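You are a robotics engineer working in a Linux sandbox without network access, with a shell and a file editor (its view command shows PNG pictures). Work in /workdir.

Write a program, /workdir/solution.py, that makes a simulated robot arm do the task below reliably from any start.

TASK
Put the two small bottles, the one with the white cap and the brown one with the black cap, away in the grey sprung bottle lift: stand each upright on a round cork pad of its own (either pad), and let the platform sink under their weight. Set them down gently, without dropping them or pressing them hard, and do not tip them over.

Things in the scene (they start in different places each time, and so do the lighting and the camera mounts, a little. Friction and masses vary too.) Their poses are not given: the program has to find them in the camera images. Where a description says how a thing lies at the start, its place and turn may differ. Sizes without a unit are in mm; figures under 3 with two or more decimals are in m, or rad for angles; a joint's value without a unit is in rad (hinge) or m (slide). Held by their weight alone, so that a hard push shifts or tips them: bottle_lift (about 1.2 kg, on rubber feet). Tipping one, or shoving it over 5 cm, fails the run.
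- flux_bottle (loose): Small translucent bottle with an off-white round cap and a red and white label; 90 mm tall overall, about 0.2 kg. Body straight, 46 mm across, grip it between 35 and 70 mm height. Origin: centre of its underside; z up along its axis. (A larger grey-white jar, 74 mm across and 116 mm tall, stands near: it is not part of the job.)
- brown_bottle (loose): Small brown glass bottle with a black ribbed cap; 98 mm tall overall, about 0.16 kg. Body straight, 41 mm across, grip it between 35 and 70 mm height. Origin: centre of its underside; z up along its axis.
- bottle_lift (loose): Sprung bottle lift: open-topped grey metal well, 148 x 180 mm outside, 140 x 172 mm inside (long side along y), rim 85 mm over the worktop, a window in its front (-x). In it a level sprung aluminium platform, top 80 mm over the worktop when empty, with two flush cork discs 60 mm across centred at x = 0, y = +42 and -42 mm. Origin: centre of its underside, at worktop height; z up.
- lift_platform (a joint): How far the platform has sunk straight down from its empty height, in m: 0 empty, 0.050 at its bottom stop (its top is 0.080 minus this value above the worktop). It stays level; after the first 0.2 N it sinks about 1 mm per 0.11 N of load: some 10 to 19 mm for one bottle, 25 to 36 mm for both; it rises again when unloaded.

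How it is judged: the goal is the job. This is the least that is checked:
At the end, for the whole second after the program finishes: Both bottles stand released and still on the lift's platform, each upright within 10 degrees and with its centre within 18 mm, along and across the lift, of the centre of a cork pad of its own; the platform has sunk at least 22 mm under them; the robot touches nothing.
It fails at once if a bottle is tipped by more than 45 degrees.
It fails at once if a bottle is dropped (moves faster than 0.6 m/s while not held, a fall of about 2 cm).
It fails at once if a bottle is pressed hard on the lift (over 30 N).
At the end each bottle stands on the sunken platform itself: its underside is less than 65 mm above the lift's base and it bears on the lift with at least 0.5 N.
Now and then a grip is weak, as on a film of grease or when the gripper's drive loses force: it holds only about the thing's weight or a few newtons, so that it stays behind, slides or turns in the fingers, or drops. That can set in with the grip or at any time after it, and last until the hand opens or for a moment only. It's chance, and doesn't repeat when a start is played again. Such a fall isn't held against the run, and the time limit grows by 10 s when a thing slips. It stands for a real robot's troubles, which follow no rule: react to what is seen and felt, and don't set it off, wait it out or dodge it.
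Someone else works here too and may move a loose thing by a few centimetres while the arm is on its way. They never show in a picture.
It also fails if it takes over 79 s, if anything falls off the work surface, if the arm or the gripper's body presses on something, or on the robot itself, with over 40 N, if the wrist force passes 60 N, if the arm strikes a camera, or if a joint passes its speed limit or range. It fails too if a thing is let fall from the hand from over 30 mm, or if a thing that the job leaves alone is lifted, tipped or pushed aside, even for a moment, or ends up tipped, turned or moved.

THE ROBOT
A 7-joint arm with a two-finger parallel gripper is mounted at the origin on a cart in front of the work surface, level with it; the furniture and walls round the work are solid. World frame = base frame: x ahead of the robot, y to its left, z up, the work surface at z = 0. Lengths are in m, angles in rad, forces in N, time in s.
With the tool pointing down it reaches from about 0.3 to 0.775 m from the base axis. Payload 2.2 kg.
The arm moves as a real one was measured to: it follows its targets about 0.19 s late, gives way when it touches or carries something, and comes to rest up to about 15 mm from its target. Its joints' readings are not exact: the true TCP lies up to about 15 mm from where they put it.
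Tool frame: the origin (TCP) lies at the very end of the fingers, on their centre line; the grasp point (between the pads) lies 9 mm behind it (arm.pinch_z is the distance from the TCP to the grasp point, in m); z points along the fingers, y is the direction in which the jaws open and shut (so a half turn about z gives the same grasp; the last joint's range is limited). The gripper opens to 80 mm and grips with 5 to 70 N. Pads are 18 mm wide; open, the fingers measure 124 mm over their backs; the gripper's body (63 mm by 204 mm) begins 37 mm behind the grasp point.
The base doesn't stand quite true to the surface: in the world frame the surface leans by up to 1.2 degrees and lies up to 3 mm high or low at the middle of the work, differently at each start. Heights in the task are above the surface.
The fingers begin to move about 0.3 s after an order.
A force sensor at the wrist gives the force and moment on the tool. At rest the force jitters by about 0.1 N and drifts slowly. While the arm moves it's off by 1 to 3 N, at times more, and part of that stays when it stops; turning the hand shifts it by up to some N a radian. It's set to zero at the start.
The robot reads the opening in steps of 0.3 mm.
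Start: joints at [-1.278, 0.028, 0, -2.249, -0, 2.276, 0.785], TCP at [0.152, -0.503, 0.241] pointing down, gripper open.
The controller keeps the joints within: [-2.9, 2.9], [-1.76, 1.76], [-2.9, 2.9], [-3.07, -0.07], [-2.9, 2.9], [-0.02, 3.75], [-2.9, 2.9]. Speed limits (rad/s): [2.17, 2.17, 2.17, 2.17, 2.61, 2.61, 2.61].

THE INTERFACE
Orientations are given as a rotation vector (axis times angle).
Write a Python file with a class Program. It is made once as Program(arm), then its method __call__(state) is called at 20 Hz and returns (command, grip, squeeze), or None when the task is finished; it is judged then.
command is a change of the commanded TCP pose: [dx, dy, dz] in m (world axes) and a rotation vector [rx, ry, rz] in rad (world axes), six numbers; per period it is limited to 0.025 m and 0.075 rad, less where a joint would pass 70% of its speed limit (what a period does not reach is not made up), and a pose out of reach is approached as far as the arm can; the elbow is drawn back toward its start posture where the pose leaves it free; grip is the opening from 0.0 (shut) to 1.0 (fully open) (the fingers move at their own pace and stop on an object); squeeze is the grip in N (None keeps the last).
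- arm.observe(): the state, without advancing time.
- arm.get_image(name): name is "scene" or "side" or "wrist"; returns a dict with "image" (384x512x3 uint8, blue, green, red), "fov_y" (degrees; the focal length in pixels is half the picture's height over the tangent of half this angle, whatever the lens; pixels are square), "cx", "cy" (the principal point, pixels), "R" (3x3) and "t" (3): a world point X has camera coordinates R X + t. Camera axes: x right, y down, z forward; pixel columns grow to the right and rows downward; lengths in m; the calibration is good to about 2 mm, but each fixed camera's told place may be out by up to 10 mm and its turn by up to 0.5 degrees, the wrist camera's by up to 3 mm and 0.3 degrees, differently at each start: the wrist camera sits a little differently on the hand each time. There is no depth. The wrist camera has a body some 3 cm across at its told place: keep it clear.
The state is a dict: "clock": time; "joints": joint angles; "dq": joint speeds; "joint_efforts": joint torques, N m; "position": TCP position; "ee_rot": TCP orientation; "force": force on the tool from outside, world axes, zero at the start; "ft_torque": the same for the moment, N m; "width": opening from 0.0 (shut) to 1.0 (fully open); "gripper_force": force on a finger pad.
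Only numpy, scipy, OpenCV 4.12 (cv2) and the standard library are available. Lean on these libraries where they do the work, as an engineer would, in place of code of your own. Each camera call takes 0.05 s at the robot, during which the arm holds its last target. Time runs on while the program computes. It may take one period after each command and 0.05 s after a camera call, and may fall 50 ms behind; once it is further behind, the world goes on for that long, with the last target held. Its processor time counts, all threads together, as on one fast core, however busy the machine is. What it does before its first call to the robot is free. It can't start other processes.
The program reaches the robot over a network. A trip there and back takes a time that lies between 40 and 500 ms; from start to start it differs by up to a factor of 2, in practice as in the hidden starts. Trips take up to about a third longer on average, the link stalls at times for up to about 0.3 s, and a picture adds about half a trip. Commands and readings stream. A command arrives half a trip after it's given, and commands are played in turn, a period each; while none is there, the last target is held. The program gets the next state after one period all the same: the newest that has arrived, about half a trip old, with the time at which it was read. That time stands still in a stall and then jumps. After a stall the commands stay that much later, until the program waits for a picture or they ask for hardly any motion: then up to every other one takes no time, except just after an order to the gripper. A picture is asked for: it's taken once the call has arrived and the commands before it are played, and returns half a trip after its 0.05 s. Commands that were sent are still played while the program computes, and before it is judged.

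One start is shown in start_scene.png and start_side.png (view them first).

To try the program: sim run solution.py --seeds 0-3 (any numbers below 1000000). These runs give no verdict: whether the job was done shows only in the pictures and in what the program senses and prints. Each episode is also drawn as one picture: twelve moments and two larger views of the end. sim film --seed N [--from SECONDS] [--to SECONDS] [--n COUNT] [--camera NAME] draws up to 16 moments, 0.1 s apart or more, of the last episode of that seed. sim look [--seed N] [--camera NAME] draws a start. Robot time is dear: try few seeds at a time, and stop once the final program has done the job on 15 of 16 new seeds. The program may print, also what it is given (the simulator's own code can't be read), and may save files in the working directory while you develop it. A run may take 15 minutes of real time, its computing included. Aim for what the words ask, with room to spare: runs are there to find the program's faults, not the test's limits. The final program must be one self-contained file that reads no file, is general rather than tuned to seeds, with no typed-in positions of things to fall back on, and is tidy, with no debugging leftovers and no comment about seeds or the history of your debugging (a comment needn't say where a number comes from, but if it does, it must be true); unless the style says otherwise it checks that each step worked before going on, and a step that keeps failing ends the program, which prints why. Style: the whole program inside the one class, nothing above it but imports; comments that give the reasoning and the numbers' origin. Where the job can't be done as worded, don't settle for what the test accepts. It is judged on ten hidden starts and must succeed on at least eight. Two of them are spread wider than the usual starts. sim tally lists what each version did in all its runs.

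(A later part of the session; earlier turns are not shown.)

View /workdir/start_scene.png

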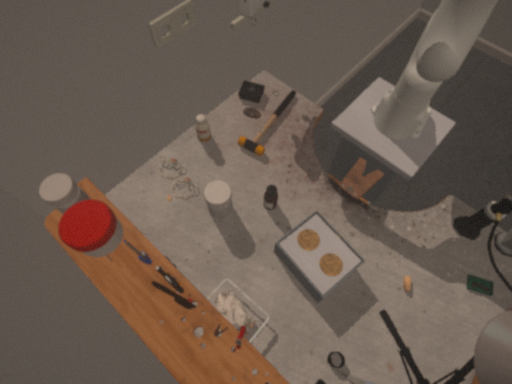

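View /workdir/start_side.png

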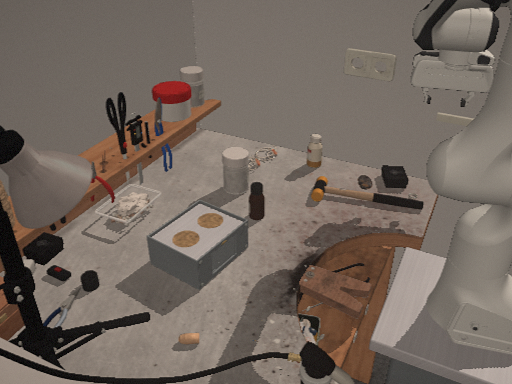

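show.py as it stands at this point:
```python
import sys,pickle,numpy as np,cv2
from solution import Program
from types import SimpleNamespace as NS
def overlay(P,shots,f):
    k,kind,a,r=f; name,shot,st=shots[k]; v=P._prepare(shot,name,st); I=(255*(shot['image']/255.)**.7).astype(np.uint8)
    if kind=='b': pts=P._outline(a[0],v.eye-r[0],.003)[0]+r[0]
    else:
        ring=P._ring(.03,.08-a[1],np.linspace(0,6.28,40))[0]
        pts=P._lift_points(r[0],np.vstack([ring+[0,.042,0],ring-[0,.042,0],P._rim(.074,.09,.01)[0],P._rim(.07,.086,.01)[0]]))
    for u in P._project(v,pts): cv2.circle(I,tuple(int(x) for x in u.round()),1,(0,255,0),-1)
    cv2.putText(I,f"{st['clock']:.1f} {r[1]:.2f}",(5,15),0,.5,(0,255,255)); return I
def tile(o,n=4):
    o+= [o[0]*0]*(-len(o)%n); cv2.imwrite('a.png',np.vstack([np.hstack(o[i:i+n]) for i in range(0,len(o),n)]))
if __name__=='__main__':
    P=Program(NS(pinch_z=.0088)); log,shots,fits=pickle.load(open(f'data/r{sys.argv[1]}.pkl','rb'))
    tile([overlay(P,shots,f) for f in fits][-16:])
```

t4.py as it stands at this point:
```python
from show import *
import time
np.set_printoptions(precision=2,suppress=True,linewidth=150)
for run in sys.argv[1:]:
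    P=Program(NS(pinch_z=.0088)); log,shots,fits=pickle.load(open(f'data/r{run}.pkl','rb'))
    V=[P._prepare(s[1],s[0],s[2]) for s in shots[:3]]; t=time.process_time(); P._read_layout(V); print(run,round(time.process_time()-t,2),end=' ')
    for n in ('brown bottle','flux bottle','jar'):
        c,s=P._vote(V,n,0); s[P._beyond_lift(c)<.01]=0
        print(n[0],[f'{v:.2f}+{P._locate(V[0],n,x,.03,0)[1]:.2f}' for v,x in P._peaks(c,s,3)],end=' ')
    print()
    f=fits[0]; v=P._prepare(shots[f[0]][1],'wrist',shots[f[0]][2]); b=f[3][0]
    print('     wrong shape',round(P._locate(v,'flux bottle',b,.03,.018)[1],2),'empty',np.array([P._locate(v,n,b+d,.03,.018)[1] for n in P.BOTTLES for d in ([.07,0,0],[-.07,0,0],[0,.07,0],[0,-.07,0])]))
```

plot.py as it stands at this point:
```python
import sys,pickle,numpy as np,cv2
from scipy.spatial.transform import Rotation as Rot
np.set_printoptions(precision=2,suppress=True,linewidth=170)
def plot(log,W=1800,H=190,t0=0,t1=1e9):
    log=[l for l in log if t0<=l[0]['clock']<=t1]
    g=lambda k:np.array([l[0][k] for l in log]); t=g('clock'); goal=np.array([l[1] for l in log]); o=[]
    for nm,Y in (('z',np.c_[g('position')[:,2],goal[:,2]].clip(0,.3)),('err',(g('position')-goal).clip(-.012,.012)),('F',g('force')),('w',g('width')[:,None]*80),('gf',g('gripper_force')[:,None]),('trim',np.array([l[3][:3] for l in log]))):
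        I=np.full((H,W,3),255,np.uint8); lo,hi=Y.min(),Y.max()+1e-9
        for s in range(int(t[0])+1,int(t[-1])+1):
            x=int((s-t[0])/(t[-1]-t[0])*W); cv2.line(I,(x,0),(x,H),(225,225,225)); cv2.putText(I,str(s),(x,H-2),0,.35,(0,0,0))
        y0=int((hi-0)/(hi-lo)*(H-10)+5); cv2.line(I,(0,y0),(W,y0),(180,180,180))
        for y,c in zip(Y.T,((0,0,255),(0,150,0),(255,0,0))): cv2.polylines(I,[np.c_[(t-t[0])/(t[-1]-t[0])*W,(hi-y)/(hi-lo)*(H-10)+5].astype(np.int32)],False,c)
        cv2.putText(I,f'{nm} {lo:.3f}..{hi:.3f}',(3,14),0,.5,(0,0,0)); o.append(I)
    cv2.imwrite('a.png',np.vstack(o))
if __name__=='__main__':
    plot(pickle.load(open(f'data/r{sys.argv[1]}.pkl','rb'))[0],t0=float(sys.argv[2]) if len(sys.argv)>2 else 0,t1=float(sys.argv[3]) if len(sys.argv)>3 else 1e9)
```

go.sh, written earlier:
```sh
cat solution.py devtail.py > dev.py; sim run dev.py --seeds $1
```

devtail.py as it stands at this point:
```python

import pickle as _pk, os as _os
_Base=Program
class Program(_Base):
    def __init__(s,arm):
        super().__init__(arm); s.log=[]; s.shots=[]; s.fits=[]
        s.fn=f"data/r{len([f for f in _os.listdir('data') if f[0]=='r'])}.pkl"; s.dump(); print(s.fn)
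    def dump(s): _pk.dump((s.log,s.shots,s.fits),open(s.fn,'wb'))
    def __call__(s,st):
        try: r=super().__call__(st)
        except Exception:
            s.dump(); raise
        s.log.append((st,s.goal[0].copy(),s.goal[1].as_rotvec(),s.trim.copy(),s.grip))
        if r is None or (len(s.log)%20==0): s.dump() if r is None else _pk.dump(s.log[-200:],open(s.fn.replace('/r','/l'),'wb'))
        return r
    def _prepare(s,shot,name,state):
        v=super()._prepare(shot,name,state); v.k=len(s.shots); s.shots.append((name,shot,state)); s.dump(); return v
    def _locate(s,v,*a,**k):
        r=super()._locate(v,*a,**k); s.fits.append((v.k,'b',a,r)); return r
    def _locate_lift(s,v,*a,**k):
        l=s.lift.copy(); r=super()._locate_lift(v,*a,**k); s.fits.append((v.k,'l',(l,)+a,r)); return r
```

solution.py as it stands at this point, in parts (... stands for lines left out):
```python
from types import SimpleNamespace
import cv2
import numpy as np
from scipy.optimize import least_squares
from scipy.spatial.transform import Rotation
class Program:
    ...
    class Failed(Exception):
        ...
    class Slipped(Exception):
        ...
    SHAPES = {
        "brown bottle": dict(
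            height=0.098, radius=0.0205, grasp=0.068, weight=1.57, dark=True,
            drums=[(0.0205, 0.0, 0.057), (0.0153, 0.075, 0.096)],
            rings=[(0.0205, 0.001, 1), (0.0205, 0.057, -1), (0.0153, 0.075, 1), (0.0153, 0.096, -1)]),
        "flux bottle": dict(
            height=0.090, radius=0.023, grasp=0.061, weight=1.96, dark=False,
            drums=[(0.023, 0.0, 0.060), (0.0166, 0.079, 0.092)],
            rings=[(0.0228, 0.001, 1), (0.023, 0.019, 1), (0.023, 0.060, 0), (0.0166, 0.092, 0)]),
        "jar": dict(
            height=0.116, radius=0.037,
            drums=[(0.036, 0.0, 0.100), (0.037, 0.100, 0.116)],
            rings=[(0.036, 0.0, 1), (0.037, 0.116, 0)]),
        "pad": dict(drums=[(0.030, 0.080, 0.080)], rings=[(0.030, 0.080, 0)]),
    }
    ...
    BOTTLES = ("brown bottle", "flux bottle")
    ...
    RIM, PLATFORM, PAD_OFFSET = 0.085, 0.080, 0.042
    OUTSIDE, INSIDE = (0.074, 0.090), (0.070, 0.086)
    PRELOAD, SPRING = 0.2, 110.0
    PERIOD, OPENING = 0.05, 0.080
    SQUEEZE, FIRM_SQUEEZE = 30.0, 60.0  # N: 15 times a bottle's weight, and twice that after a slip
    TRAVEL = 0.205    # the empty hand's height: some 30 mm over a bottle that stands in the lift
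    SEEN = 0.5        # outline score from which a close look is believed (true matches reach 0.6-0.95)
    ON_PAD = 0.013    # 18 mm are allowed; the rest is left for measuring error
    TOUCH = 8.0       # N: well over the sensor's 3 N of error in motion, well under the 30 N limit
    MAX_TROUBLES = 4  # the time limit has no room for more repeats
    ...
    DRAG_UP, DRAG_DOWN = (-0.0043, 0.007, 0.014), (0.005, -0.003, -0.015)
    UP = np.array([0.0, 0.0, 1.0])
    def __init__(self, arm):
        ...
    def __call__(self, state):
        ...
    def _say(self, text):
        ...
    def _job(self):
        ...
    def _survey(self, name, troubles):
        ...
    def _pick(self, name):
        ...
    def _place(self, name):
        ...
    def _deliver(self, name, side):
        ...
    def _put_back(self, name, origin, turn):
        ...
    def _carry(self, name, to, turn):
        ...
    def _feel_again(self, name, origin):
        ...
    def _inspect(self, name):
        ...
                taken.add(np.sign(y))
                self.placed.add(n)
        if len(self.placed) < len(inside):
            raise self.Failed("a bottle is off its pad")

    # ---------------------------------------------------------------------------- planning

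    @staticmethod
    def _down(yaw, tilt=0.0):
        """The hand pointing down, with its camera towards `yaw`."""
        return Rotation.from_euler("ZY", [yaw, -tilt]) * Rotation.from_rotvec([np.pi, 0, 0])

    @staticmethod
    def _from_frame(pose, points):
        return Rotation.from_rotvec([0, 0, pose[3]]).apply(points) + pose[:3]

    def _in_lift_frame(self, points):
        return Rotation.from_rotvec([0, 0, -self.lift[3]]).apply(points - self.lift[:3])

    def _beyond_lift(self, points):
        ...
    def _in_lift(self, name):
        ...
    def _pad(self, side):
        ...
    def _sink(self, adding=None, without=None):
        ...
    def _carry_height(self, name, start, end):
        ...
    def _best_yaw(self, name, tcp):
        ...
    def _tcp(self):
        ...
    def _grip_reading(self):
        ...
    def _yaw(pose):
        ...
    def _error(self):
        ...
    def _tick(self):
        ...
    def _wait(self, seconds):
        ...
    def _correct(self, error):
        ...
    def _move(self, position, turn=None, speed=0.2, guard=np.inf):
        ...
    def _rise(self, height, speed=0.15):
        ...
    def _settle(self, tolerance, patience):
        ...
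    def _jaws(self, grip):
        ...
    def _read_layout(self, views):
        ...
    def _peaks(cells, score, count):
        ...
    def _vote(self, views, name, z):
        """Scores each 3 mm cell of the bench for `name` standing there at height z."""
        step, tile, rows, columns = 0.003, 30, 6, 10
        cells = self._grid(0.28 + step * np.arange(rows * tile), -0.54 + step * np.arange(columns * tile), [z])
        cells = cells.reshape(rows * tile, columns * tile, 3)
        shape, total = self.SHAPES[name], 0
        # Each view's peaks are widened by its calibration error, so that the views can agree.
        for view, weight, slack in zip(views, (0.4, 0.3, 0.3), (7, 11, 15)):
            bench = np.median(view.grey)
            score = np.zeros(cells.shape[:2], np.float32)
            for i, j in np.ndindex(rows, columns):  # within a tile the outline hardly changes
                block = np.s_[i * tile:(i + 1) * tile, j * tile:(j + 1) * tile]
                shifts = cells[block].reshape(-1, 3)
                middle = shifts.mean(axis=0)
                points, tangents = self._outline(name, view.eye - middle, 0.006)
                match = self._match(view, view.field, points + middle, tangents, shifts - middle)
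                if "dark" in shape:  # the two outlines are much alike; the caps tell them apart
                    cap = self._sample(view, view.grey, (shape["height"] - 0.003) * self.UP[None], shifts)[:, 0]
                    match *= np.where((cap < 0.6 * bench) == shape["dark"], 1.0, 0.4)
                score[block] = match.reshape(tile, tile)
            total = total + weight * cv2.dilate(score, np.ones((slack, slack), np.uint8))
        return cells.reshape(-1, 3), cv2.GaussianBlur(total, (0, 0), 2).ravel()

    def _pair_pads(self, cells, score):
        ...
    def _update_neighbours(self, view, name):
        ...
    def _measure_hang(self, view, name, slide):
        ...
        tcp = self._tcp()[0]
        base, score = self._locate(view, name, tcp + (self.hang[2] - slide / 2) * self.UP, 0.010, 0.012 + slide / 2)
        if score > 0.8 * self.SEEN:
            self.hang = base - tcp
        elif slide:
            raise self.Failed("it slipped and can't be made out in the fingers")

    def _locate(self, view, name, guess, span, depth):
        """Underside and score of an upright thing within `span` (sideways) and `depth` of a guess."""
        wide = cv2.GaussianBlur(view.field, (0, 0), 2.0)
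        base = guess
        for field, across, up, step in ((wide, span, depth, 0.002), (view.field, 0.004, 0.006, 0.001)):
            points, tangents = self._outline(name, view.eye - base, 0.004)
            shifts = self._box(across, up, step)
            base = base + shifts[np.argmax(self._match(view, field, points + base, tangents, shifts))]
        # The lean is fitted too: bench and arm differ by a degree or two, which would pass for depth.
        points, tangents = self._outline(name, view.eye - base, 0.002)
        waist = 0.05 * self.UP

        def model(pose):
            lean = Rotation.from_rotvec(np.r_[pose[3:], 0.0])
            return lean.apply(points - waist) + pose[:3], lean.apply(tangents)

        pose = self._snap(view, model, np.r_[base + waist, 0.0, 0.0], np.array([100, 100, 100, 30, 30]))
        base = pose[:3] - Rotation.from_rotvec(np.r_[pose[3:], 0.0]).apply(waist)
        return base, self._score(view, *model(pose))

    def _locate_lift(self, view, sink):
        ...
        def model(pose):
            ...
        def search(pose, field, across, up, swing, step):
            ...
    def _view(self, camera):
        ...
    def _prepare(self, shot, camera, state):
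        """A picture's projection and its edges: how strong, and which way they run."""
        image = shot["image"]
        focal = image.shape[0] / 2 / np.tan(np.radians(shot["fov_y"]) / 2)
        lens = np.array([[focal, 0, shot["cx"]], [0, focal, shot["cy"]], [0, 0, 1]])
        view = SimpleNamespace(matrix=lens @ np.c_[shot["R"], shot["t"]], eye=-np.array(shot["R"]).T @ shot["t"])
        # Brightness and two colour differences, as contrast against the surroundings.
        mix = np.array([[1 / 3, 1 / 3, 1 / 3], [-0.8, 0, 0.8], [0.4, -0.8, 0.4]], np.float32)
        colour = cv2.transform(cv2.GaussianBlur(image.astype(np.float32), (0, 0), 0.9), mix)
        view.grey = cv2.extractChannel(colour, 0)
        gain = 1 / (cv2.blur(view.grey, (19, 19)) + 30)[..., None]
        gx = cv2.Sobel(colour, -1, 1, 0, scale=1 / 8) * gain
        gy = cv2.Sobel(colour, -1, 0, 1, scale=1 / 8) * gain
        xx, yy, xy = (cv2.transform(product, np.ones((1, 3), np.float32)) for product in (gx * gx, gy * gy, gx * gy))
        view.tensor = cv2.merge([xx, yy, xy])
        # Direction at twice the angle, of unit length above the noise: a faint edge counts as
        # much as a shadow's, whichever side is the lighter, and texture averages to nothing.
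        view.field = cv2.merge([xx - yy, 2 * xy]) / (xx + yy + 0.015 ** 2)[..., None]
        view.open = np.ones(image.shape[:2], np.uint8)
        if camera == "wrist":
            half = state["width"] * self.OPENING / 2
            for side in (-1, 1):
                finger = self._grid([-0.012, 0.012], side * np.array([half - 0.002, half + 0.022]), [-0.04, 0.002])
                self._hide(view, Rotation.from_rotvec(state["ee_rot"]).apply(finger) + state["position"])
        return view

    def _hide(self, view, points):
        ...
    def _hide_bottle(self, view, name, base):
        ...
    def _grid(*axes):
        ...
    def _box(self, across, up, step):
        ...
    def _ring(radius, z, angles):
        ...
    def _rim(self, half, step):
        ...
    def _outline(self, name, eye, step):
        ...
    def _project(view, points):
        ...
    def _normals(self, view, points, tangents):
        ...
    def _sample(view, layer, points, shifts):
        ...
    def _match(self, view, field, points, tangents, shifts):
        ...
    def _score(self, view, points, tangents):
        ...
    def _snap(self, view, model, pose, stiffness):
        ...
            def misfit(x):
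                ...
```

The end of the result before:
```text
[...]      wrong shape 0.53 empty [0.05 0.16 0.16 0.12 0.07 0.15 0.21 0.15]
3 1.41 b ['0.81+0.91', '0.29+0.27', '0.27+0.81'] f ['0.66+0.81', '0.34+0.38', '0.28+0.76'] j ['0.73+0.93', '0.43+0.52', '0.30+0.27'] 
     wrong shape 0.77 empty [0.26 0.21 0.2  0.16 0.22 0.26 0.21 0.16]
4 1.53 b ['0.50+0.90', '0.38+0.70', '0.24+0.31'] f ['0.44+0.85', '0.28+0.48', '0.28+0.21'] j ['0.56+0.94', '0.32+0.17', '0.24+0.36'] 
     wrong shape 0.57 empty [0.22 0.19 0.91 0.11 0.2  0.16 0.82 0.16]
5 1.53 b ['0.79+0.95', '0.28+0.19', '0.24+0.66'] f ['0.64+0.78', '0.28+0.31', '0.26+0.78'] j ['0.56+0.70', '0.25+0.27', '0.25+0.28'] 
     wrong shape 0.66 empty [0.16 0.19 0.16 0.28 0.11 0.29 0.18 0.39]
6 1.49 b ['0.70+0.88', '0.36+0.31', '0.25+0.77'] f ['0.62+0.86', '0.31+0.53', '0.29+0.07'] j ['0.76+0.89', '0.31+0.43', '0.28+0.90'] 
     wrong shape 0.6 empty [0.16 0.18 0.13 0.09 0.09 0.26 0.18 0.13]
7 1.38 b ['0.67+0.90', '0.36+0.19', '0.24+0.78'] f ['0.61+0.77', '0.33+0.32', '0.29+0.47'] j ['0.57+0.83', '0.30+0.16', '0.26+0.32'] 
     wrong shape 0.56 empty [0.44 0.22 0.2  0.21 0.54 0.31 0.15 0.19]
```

```bash
cd /workdir; cat > t5.py <<'E'
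from show import *
np.set_printoptions(precision=2,suppress=True,linewidth=190)
R={'b':[], 'f':[]}
for run in sys.argv[1:]:
    P=Program(NS(pinch_z=.0088)); log,shots,fits=pickle.load(open(f'data/r{run}.pkl','rb'))
    V=[P._prepare(s[1],s[0],s[2]) for s in shots[:3]]; P._read_layout(V)
    for n in P.BOTTLES:
        items=[(v,P._locate(v,n,P.things[n],.03,0)[0]) for v in V]+[(P._prepare(shots[f[0]][1],'wrist',shots[f[0]][2]),f[3][0]) for f in fits if f[1]=='b' and f[2][0] in n]
        o=[]
        for v,b in items:
            pts=b+np.outer(np.linspace(.05,P.SHAPES[n]['height']-.003,8),P.UP); g=P._sample(v,v.grey,pts,np.zeros((1,3)))[0]; g=g[g>0]
            o.append(np.median(g)/np.median(v.grey))
        R[n[0]].append((run,np.array(o)))
for k in R:
    for r in R[k]: print(k,*r)
E
python3 t5.py 0 1 2 3 4 5 6 7
```

```text
b 0 [0.11 0.41 0.16 0.12 0.1  0.09 0.07 0.06]
b 1 [0.31 0.23 0.15 0.09 0.08 0.08 0.08 0.12]
b 2 [0.18 0.49 0.34 0.15 0.13 0.08 0.05 0.09]
b 3 [0.11 0.23 0.14 0.12 0.12 0.08 0.07 0.08]
b 4 [0.1  0.22 0.14 0.08 0.07 0.12 0.12 0.04 0.09]
b 5 [0.15 0.31 0.16 0.09 0.15 0.17 0.13 0.11]
b 6 [0.07 0.35 0.11 0.11 0.09 0.04 0.03 0.05]
b 7 [0.11 0.55 0.47 0.08 0.08 0.09 0.06 0.05]
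f 0 [1.41 1.3  1.21 0.72 0.72 0.66 0.9  0.95]
f 1 [0.7  1.09 1.06 0.78 0.75 0.73 0.64 0.73]
f 2 [1.16 1.46 1.23 0.77 0.82 0.63 0.59 0.93]
f 3 [0.73 1.14 1.29 0.96 0.95 0.88 0.56 0.77]
f 4 [1.37 1.37 0.16 0.8  0.71 0.9  1.11 0.62 0.86]
f 5 [0.97 1.24 1.24 1.09 1.09 1.1  1.13 1.   0.98]
f 6 [1.27 1.53 1.27 0.81 0.68 0.66 0.7  0.75]
f 7 [0.57 1.3  1.18 0.8  0.84 0.84 0.53 0.57]
```

```bash
cd /workdir; python3 - <<'E'
s=open('solution.py').read()
a=s.index('''                if "dark" in shape:'''); b=s.index("            total = total + weight")
s=s[:a]+"                score[block] = (match * self._tone(view, name, shifts)).reshape(tile, tile)\n"+s[b:]
s=s.replace("        shape, total = self.SHAPES[name], 0\n","        total = 0\n").replace("            bench = np.median(view.grey)\n","")
s=s.replace('''    @staticmethod
    def _peaks(''','''    def _tone(self, view, name, bases):
        """The two bottles' outlines are much alike: marks down a match that is too light or too dark."""
        shape = self.SHAPES[name]
        if "dark" not in shape:
            return np.ones(len(bases))
        # Sampled from the shoulder up; a picture's edge may cut off the cap, but not the shoulder.
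        grey = self._sample(view, view.grey, np.outer([0.050, 0.058, 0.066, 0.076, 0.086], self.UP), bases)
        return np.where((np.median(grey, axis=1) < view.dark) == shape["dark"], 1.0, 0.4)

    @staticmethod
    def _peaks(''')
s=s.replace("        return base, self._score(view, *model(pose))\n","        return base, self._score(view, *model(pose)) * self._tone(view, name, base[None])[0]\n")
s=s.replace('''        gain = 1 /''','''        # Against the picture's median the brown bottle was measured at up to 0.31 and the other at
        # over 0.5 in wrist views; in the fixed cameras' smaller images at up to 0.55 and over 1.
        view.dark = (0.41 if camera == "wrist" else 0.75) * np.median(view.grey)
        gain = 1 /''')
open('solution.py','w').write(s)
d=open('devtail.py').read()
a=d.index("    def _locate(s"); 
d=d[:a]+'''    def _locate(s,v,*a,**k):
        r=super()._locate(v,*a,**k); s.fits.append((v.k,'b',a,r))
        if v.eye[2]<.5: s._say(f"   . {a[0]} {r[0].round(4)} rel {(r[0]-s._tcp()[0]).round(4)} {r[1]:.2f}") if VERB else None
        return r
    def _locate_lift(s,v,sink):
        l=s.lift.copy(); sc=[]; o=s._score
        s._score=lambda *a:(sc.append(o(*a)),sc[-1])[1]
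        try: super()._locate_lift(v,sink)
        finally:
            del s._score; s.fits.append((v.k,'l',(l,sink),(s.lift.copy(),sc[-1])))
            if VERB: s._say(f"   . lift {s.lift.round(4)} {sc[-1]:.2f}")
'''
open('devtail.py','w').write(d.replace("_Base=Program","_Base=Program\nVERB=True"))
E
python3 t4.py 1 4 7; sh go.sh 8-11
```

```text
1 1.57 b ['0.71+0.84', '0.28+0.24', '0.23+0.06'] f ['0.58+0.72', '0.28+0.60', '0.26+0.35'] j ['0.65+0.86', '0.25+0.26', '0.25+0.30'] 
     wrong shape 0.19 empty [0.13 0.06 0.18 0.04 0.27 0.17 0.07 0.14]
4 1.58 b ['0.50+0.90', '0.43+0.22', '0.24+0.28'] f ['0.47+0.85', '0.29+0.09', '0.26+0.48'] j ['0.56+0.94', '0.32+0.17', '0.24+0.36'] 
     wrong shape 0.23 empty [0.09 0.07 0.36 0.05 0.2  0.07 0.82 0.16]
7 1.53 b ['0.70+0.90', '0.39+0.08', '0.24+0.31'] f ['0.61+0.77', '0.33+0.13', '0.29+0.47'] j ['0.57+0.83', '0.30+0.16', '0.26+0.32'] 
     wrong shape 0.22 empty [0.17 0.22 0.08 0.09 0.54 0.12 0.15 0.19]
seed 8: ran (46.56 s, 3.62 s of it while the program computed)
  peaks (forces smoothed over 0.04 s; joint_speed as a share of its limit): {'wrist_N': 2.92, 'joint_speed': 0.57}; upsets: ['flux_bottle was moved 16 mm at 26.6 s']
  printed:
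    data/r9.pkl
      6.5 s:    . brown bottle [ 0.4084 -0.4252  0.0059] rel [-0.0004  0.0109 -0.1968] 0.94
      8.7 s:    . brown bottle [ 0.411  -0.4224  0.0066] rel [-0.0005  0.0055 -0.1063] 0.93
     11.5 s:    . brown bottle [ 0.4125 -0.4209  0.0077] rel [ 0.0019  0.0011 -0.0583] 0.90
     17.8 s:    . brown bottle [0.5847 0.1601 0.1395] rel [ 0.0009  0.0018 -0.0582] 0.92
     17.8 s:    . lift [0.6027 0.129  0.0057 0.201 ] 0.91
     20.0 s:    . brown bottle [0.5979 0.1689 0.0733] rel [ 0.0019  0.0006 -0.0571] 0.93
     20.0 s:    . lift [0.6016 0.1315 0.0036 0.2077] 0.92
     22.7 s:    . brown bottle [0.5992 0.1646 0.072 ] rel [ 0.0052 -0.0009 -0.1461] 0.93
     22.7 s:    . lift [0.6029 0.1279 0.0059 0.2032] 0.87
     22.7 s: brown bottle stands 5 mm from the centre of a pad
     25.8 s:    . flux bottle [ 0.5943 -0.2569  0.007 ] rel [ 0.0077  0.0062 -0.2036] 0.85
     25.8 s:    . jar [ 0.4833 -0.1584  0.0024] rel [-0.1033  0.1047 -0.2082] 0.89
     27.6 s:    . flux bottle [ 0.6052 -0.2395  0.0078] rel [ 0.0085  0.0187 -0.0977] 0.75
     29.6 s:    . flux bottle [ 0.6038 -0.2442  0.0068] rel [ 0.0015 -0.0073 -0.2035] 0.84
     29.6 s:    . jar [ 0.4838 -0.1596  0.0033] rel [-0.1185  0.0773 -0.2069] 0.93
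     31.8 s:    . flux bottle [ 0.6057 -0.2398  0.0088] rel [-0.0007  0.0051 -0.0967] 0.80
     34.4 s:    . flux bottle [ 0.605  -0.2381  0.0053] rel [ 0.0009  0.001  -0.0562] 0.71
     39.2 s:    . flux bottle [0.6021 0.0858 0.141 ] rel [-0.0019 -0.0009 -0.0555] 0.80
     39.2 s:    . lift [0.6027 0.1274 0.0034 0.2057] 0.82
     41.8 s:    . flux bottle [0.6164 0.0863 0.0517] rel [ 0.0004 -0.0007 -0.0565] 0.79
     41.8 s:    . lift [0.6019 0.1309 0.0033 0.2149] 0.45
     44.9 s:    . flux bottle [0.6182 0.078  0.0547] rel [ 0.0065 -0.0095 -0.2317] 0.87
     44.9 s:    . brown bottle [0.6003 0.1604 0.0513] rel [-0.0114  0.0728 -0.235 ] 0.93
     44.9 s:    . lift [0.6036 0.1232 0.0015 0.2021] 0.85
     44.9 s: brown bottle stands 5 mm from the centre of a pad
     44.9 s: flux bottle stands 5 mm from the centre of a pad
     44.9 s: done: both bottles stand on their pads; the platform has sunk about 28 mm
seed 9: ran (44.88 s, 4.83 s of it while the program computed)
  peaks (forces smoothed over 0.04 s; joint_speed as a share of its limit): {'wrist_N': 3.0, 'joint_speed': 0.34}; upsets: ['flux_bottle was moved 22 mm at 9.1 s']
  printed:
    data/r8.pkl
      6.0 s:    . brown bottle [ 0.648  -0.2158  0.0042] rel [-0.0007  0.0091 -0.1967] 0.90
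      6.0 s:    . flux bottle [ 0.5799 -0.0443 -0.0033] rel [-0.0688  0.1805 -0.2042] 0.91
      8.1 s:    . brown bottle [ 0.6486 -0.2123  0.0049] rel [-0.0018  0.0048 -0.1059] 0.94
     10.7 s:    . brown bottle [ 0.649  -0.2103  0.0057] rel [ 0.0019  0.0014 -0.059 ] 0.91
     15.8 s:    . brown bottle [0.53   0.1928 0.1273] rel [-0.0003 -0.0011 -0.0588] 0.69
     15.8 s:    . lift [0.5531 0.1245 0.004  0.1957] 0.93
     17.4 s:    . brown bottle [0.5415 0.1613 0.1272] rel [ 0.0006 -0.0026 -0.0582] 0.69
     17.4 s:    . lift [0.5526 0.1238 0.0041 0.1925] 0.91
     20.0 s:    . brown bottle [0.55   0.1667 0.0708] rel [ 0.0027 -0.002  -0.0583] 0.74
     20.0 s:    . lift [0.5512 0.1259 0.0031 0.2006] 0.82
     22.8 s:    . brown bottle [0.5512 0.1631 0.0719] rel [ 0.0061 -0.0014 -0.1435] 0.91
     22.8 s:    . lift [0.5529 0.1227 0.0046 0.1978] 0.84
     22.8 s: brown bottle stands 6 mm from the centre of a pad
     25.5 s:    . flux bottle [ 0.5652 -0.0531  0.0031] rel [-0.0098 -0.0082 -0.2071] 0.85
     27.6 s:    . flux bottle [ 0.5655 -0.0491  0.0063] rel [-0.0039  0.0048 -0.0952] 0.84
     30.1 s:    . flux bottle [ 0.5655 -0.0472  0.0055] rel [ 0.0005  0.0016 -0.0538] 0.80
     34.0 s:    . flux bottle [0.5577 0.0854 0.1381] rel [-0.0019  0.0023 -0.0549] 0.86
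     34.0 s:    . lift [0.5491 0.1228 0.0021 0.2019] 0.80
     36.7 s:    . flux bottle [0.5599 0.0816 0.0328] rel [-0.0017  0.0021 -0.0732] 0.46
     36.7 s:    . lift [ 0.5495  0.1279 -0.0015  0.2061] 0.41
     38.6 s:    . flux bottle [0.5633 0.0864 0.0422] rel [-0.0004  0.0015 -0.0739] 0.46
     38.6 s:    . lift [ 0.5497  0.1275 -0.0015  0.2054] 0.35
     40.3 s:    . flux bottle [0.5598 0.0863 0.0477] rel [-0.0011  0.0015 -0.0727] 0.40
     40.3 s:    . lift [0.5477 0.1297 0.0021 0.2027] 0.38
     43.2 s:    . flux bottle [0.5607 0.0788 0.0509] rel [ 0.0027 -0.0039 -0.2297] 0.88
     43.2 s:    . brown bottle [0.5491 0.1586 0.0505] rel [-0.009   0.0759 -0.2302] 0.86
     43.2 s:    . lift [ 0.5501  0.1184 -0.001   0.1933] 0.78
     43.2 s: brown bottle stands 7 mm from the centre of a pad
     43.2 s: flux bottle stands 3 mm from the centre of a pad
     43.2 s: done: both bottles stand on their pads; the platform has sunk about 28 mm
seed 10: ran (39.69 s, 3.38 s of it while the program computed)
  peaks (forces smoothed over 0.04 s; joint_speed as a share of its limit): {'wrist_N': 2.71, 'joint_speed': 0.39}
  printed:
    data/r10.pkl
      6.6 s:    . brown bottle [ 0.4477 -0.4495  0.0043] rel [-0.0051  0.0115 -0.1986] 0.90
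      8.8 s:    . brown bottle [ 0.4521 -0.4472  0.0043] rel [ 0.0007  0.0057 -0.107 ] 0.88
     11.3 s:    . brown bottle [ 0.4534 -0.446   0.0048] rel [ 0.0016  0.0009 -0.0593] 0.82
     17.6 s:    . brown bottle [0.581  0.1461 0.141 ] rel [ 0.001   0.0029 -0.0571] 0.88
     17.6 s:    . lift [ 0.5844  0.1064  0.0076 -0.2393] 0.92
     19.7 s:    . brown bottle [0.597  0.1465 0.0727] rel [ 0.0012  0.0018 -0.0585] 0.86
     19.7 s:    . lift [ 0.5832  0.1082  0.0066 -0.235 ] 0.82
     22.3 s:    . brown bottle [0.5967 0.1429 0.0734] rel [ 0.0029  0.0014 -0.144 ] 0.91
     22.3 s:    . lift [ 0.5846  0.1054  0.0068 -0.2407] 0.92
     22.3 s: brown bottle stands 3 mm from the centre of a pad
     25.2 s:    . flux bottle [ 0.6067 -0.0625  0.0061] rel [ 0.0119  0.0009 -0.2056] 0.87
     25.2 s:    . jar [ 0.4968 -0.163   0.001 ] rel [-0.098  -0.0996 -0.2107] 0.30
     27.1 s:    . flux bottle [ 0.6065 -0.0592  0.0087] rel [-0.001   0.0044 -0.0972] 0.77
     28.7 s:    . flux bottle [ 0.6065 -0.0562  0.005 ] rel [ 0.0009  0.0025 -0.0561] 0.67
     32.5 s:    . flux bottle [0.5755 0.0679 0.1426] rel [ 0.0011  0.002  -0.0553] 0.69
     32.5 s:    . lift [ 0.5868  0.1043  0.0048 -0.237 ] 0.88
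     35.1 s:    . flux bottle [0.58   0.0634 0.0525] rel [ 0.0031  0.0018 -0.0566] 0.70
     35.1 s:    . lift [ 0.5851  0.1076  0.005  -0.2239] 0.56
     38.0 s:    . flux bottle [0.5829 0.0546 0.0595] rel [ 0.0079 -0.0044 -0.2274] 0.85
     38.0 s:    . brown bottle [0.6031 0.1392 0.054 ] rel [ 0.0281  0.0803 -0.2329] 0.93
     38.0 s:    . lift [ 0.588   0.1006  0.0041 -0.2395] 0.85
     38.0 s: brown bottle stands 6 mm from the centre of a pad
     38.0 s: flux bottle stands 6 mm from the centre of a pad
     38.0 s: done: both bottles stand on their pads; the platform has sunk about 27 mm
seed 11: ran (42.48 s, 3.91 s of it while the program computed)
  peaks (forces smoothed over 0.04 s; joint_speed as a share of its limit): {'wrist_N': 3.09, 'joint_speed': 0.58}
  printed:
    data/r11.pkl
      6.1 s:    . brown bottle [ 5.229e-01 -2.267e-01 -1.000e-04] rel [ 0.0032  0.0108 -0.2021] 0.91
      6.1 s:    . jar [ 0.6654 -0.2379 -0.018 ] rel [ 0.1458 -0.0003 -0.22  ] 0.00
      8.2 s:    . brown bottle [ 0.5242 -0.2226  0.0012] rel [-0.0013  0.0048 -0.1052] 0.92
     10.8 s:    . brown bottle [ 0.5251 -0.2206  0.0025] rel [ 0.0026  0.0016 -0.0587] 0.87
     15.2 s:    . brown bottle [0.4894 0.0806 0.1241] rel [ 0.0003 -0.0005 -0.0586] 0.85
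     15.2 s:    . lift [ 4.832e-01  5.480e-02  4.000e-04 -3.224e-01] 0.91
     16.6 s:    . brown bottle [0.4906 0.0892 0.1254] rel [ 0.0003 -0.0015 -0.0581] 0.87
     16.6 s:    . lift [ 4.831e-01  5.520e-02  4.000e-04 -3.195e-01] 0.90
     19.2 s:    . brown bottle [0.5035 0.0968 0.0674] rel [ 0.0036 -0.0008 -0.0575] 0.92
     19.2 s:    . lift [ 4.829e-01  5.790e-02 -1.000e-04 -3.207e-01] 0.66
     21.8 s:    . brown bottle [0.501  0.093  0.0669] rel [ 0.004  -0.001  -0.1448] 0.92
     21.8 s:    . lift [ 0.4838  0.0539  0.0007 -0.3223] 0.83
     21.8 s: brown bottle stands 4 mm from the centre of a pad
     25.2 s:    . flux bottle [ 0.5049 -0.4345 -0.0089] rel [ 0.0007  0.0177 -0.2197] 0.82
     27.5 s:    . flux bottle [ 0.511  -0.4299  0.0053] rel [ 0.0027  0.0071 -0.0845] 0.82
     29.8 s:    . flux bottle [ 0.5121 -0.4289  0.0058] rel [ 0.0027 -0.0003 -0.0534] 0.82
     35.1 s:    . flux bottle [0.4642 0.0121 0.1347] rel [-0.0044 -0.0008 -0.0534] 0.85
     35.1 s:    . lift [ 0.4831  0.0574 -0.0027 -0.3188] 0.85
     37.7 s:    . flux bottle [0.4733 0.0183 0.0438] rel [-0.0019 -0.0005 -0.0555] 0.77
     37.7 s:    . lift [ 0.4833  0.0609 -0.0037 -0.3092] 0.56
     40.8 s:    . flux bottle [0.4746 0.0099 0.0469] rel [ 0.0005 -0.0055 -0.2309] 0.86
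     40.8 s:    . brown bottle [0.5047 0.0934 0.0445] rel [ 0.0306  0.078  -0.2333] 0.95
     40.8 s:    . lift [ 0.4837  0.0533 -0.0036 -0.3241] 0.85
     40.8 s: brown bottle stands 7 mm from the centre of a pad
     40.8 s: flux bottle stands 5 mm from the centre of a pad
     40.8 s: done: both bottles stand on their pads; the platform has sunk about 31 mm
seed 8 drawn, picture: /workdir/pics/film_16_8.png
seed 9 drawn, picture: /workdir/pics/film_16_9.png
seed 10 drawn, picture: /workdir/pics/film_16_10.png
seed 11 drawn, picture: /workdir/pics/film_16_11.png
4 run
```

```bash
cd /workdir; python3 -c "
from show import *
P=Program(NS(pinch_z=.0088)); o=[]
for run,ts in ((8,(34,41)),(9,(41,42)),(10,(35,36)),(11,(24,26))):
  log,shots,fits=pickle.load(open(f'data/r{run}.pkl','rb'))
  o+=[overlay(P,shots,f) for f in fits if ts[0]-.1<shots[f[0]][2]['clock']<ts[1]][:6 if run==8 else 2]
tile(o)
"; cp a.png b.png; python3 plot.py 8 14 44
```

View /workdir/b.png

View /workdir/a.png

```text
Traceback (most recent call last):
  File "<string>", line 6, in <module>
    o+=[overlay(P,shots,f) for f in fits if ts[0]-.1<shots[f[0]][2]['clock']<ts[1]][:6 if run==8 else 2]
        ~~~~~~~^^^^^^^^^^^
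  File "/workdir/show.py", line 9, in overlay
    pts=P._lift_points(r[0],np.vstack([ring+[0,.042,0],ring-[0,.042,0],P._rim(.074,.09,.01)[0],P._rim(.07,.086,.01)[0]]))
        ^^^^^^^^^^^^^^
AttributeError: 'Program' object has no attribute '_lift_points'
```

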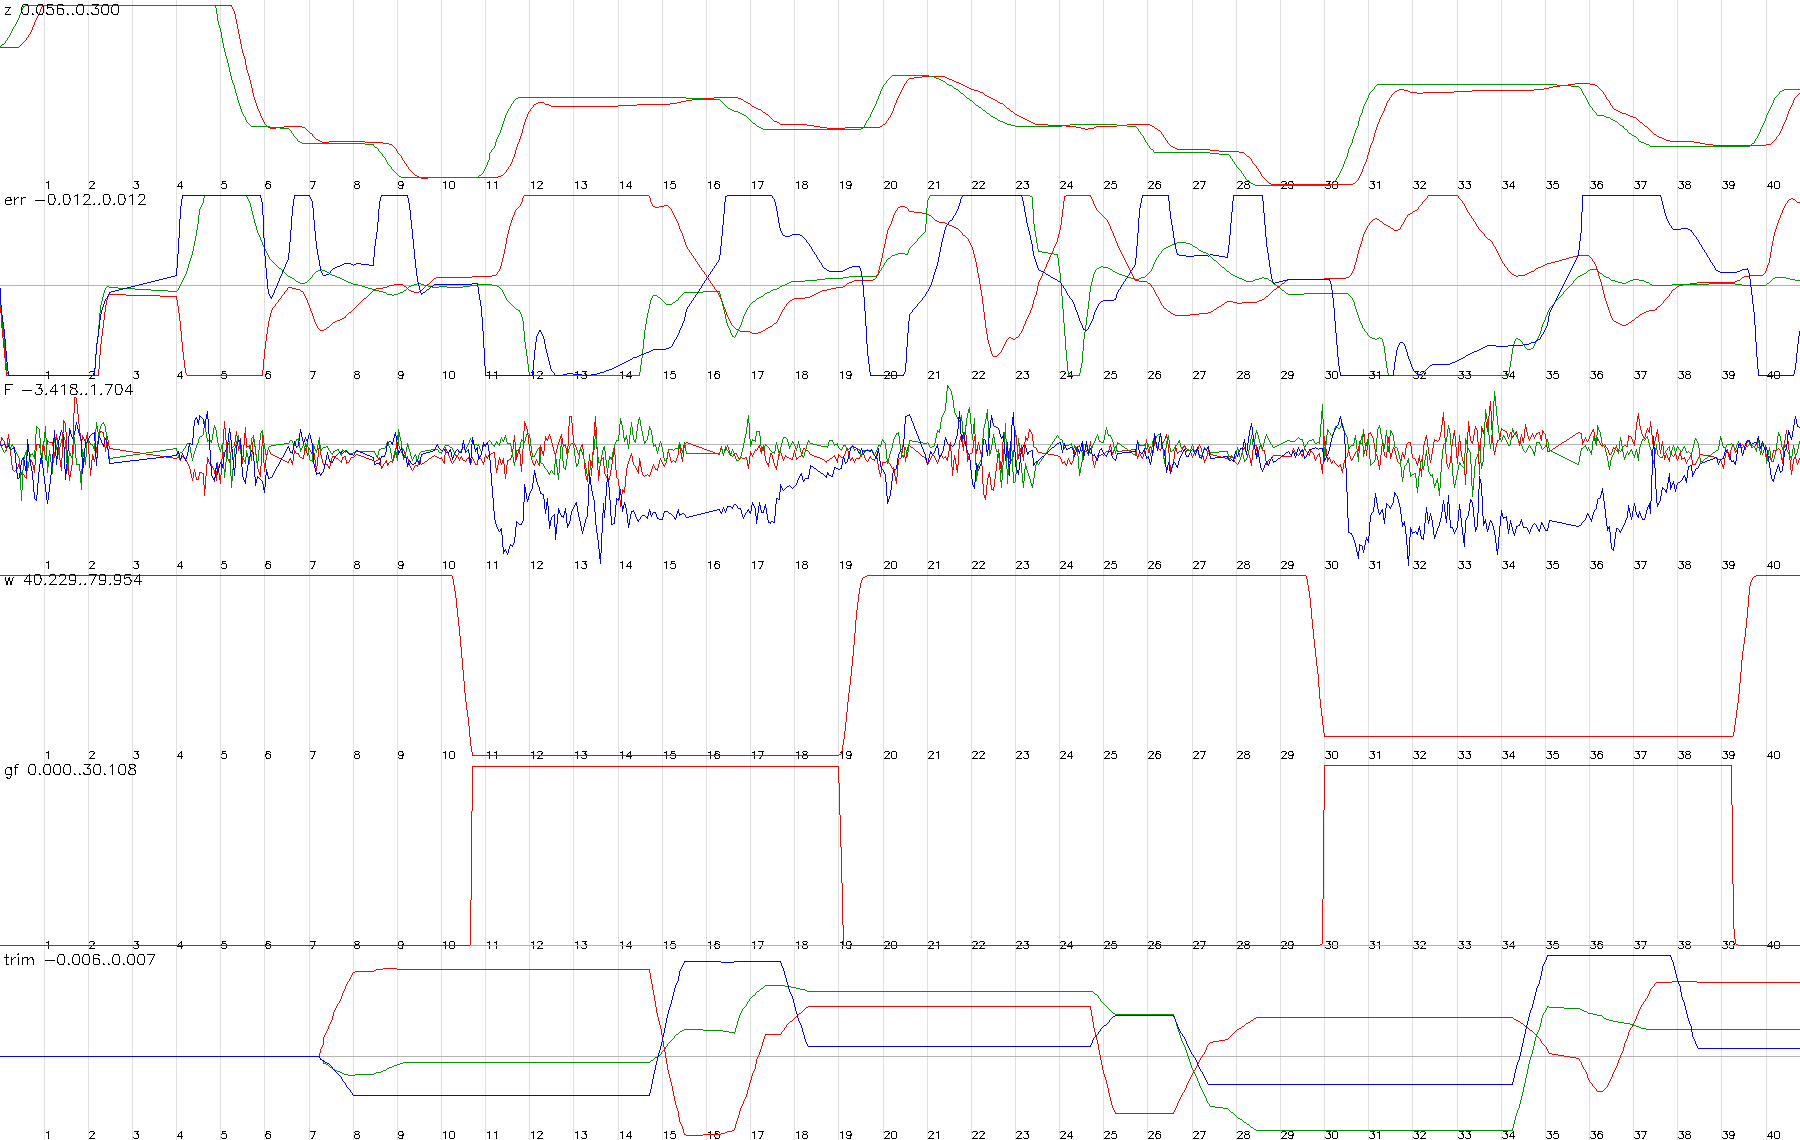

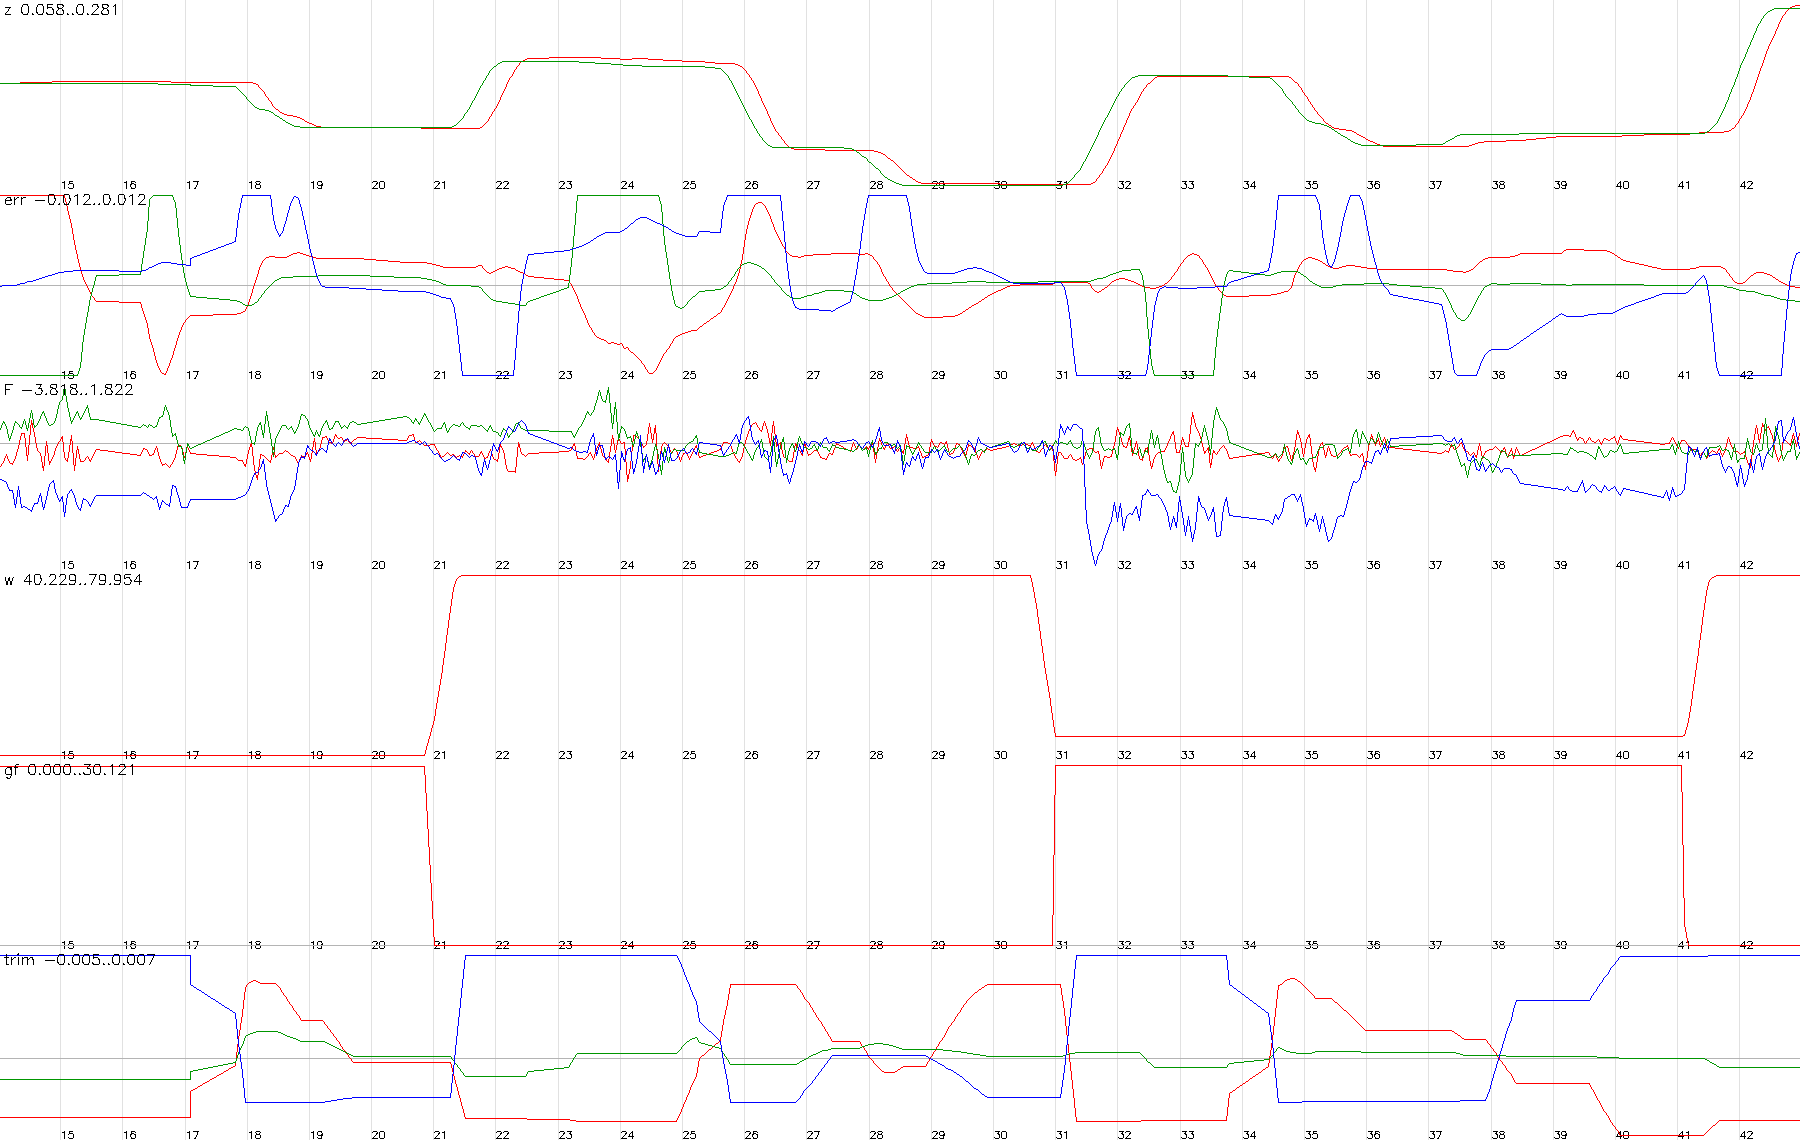

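```bash
cd /workdir; sed -i 's/_lift_points/_from_frame/; s/_rim(.074,.09,.01)/_rim(P.OUTSIDE,.01)/; s/_rim(.07,.086,.01)/_rim(P.INSIDE,.01)/' show.py; python3 -c "
from show import *
P=Program(NS(pinch_z=.0088)); o=[]
for run,ts in ((8,(34,41)),(9,(41,42)),(10,(35,36)),(11,(24,28))):
  log,shots,fits=pickle.load(open(f'data/r{run}.pkl','rb'))
  o+=[overlay(P,shots,f) for f in fits if ts[0]-.1<shots[f[0]][2]['clock']<ts[1]][:6 if run==8 else 2]
tile(o)
"
```

View /workdir/a.png

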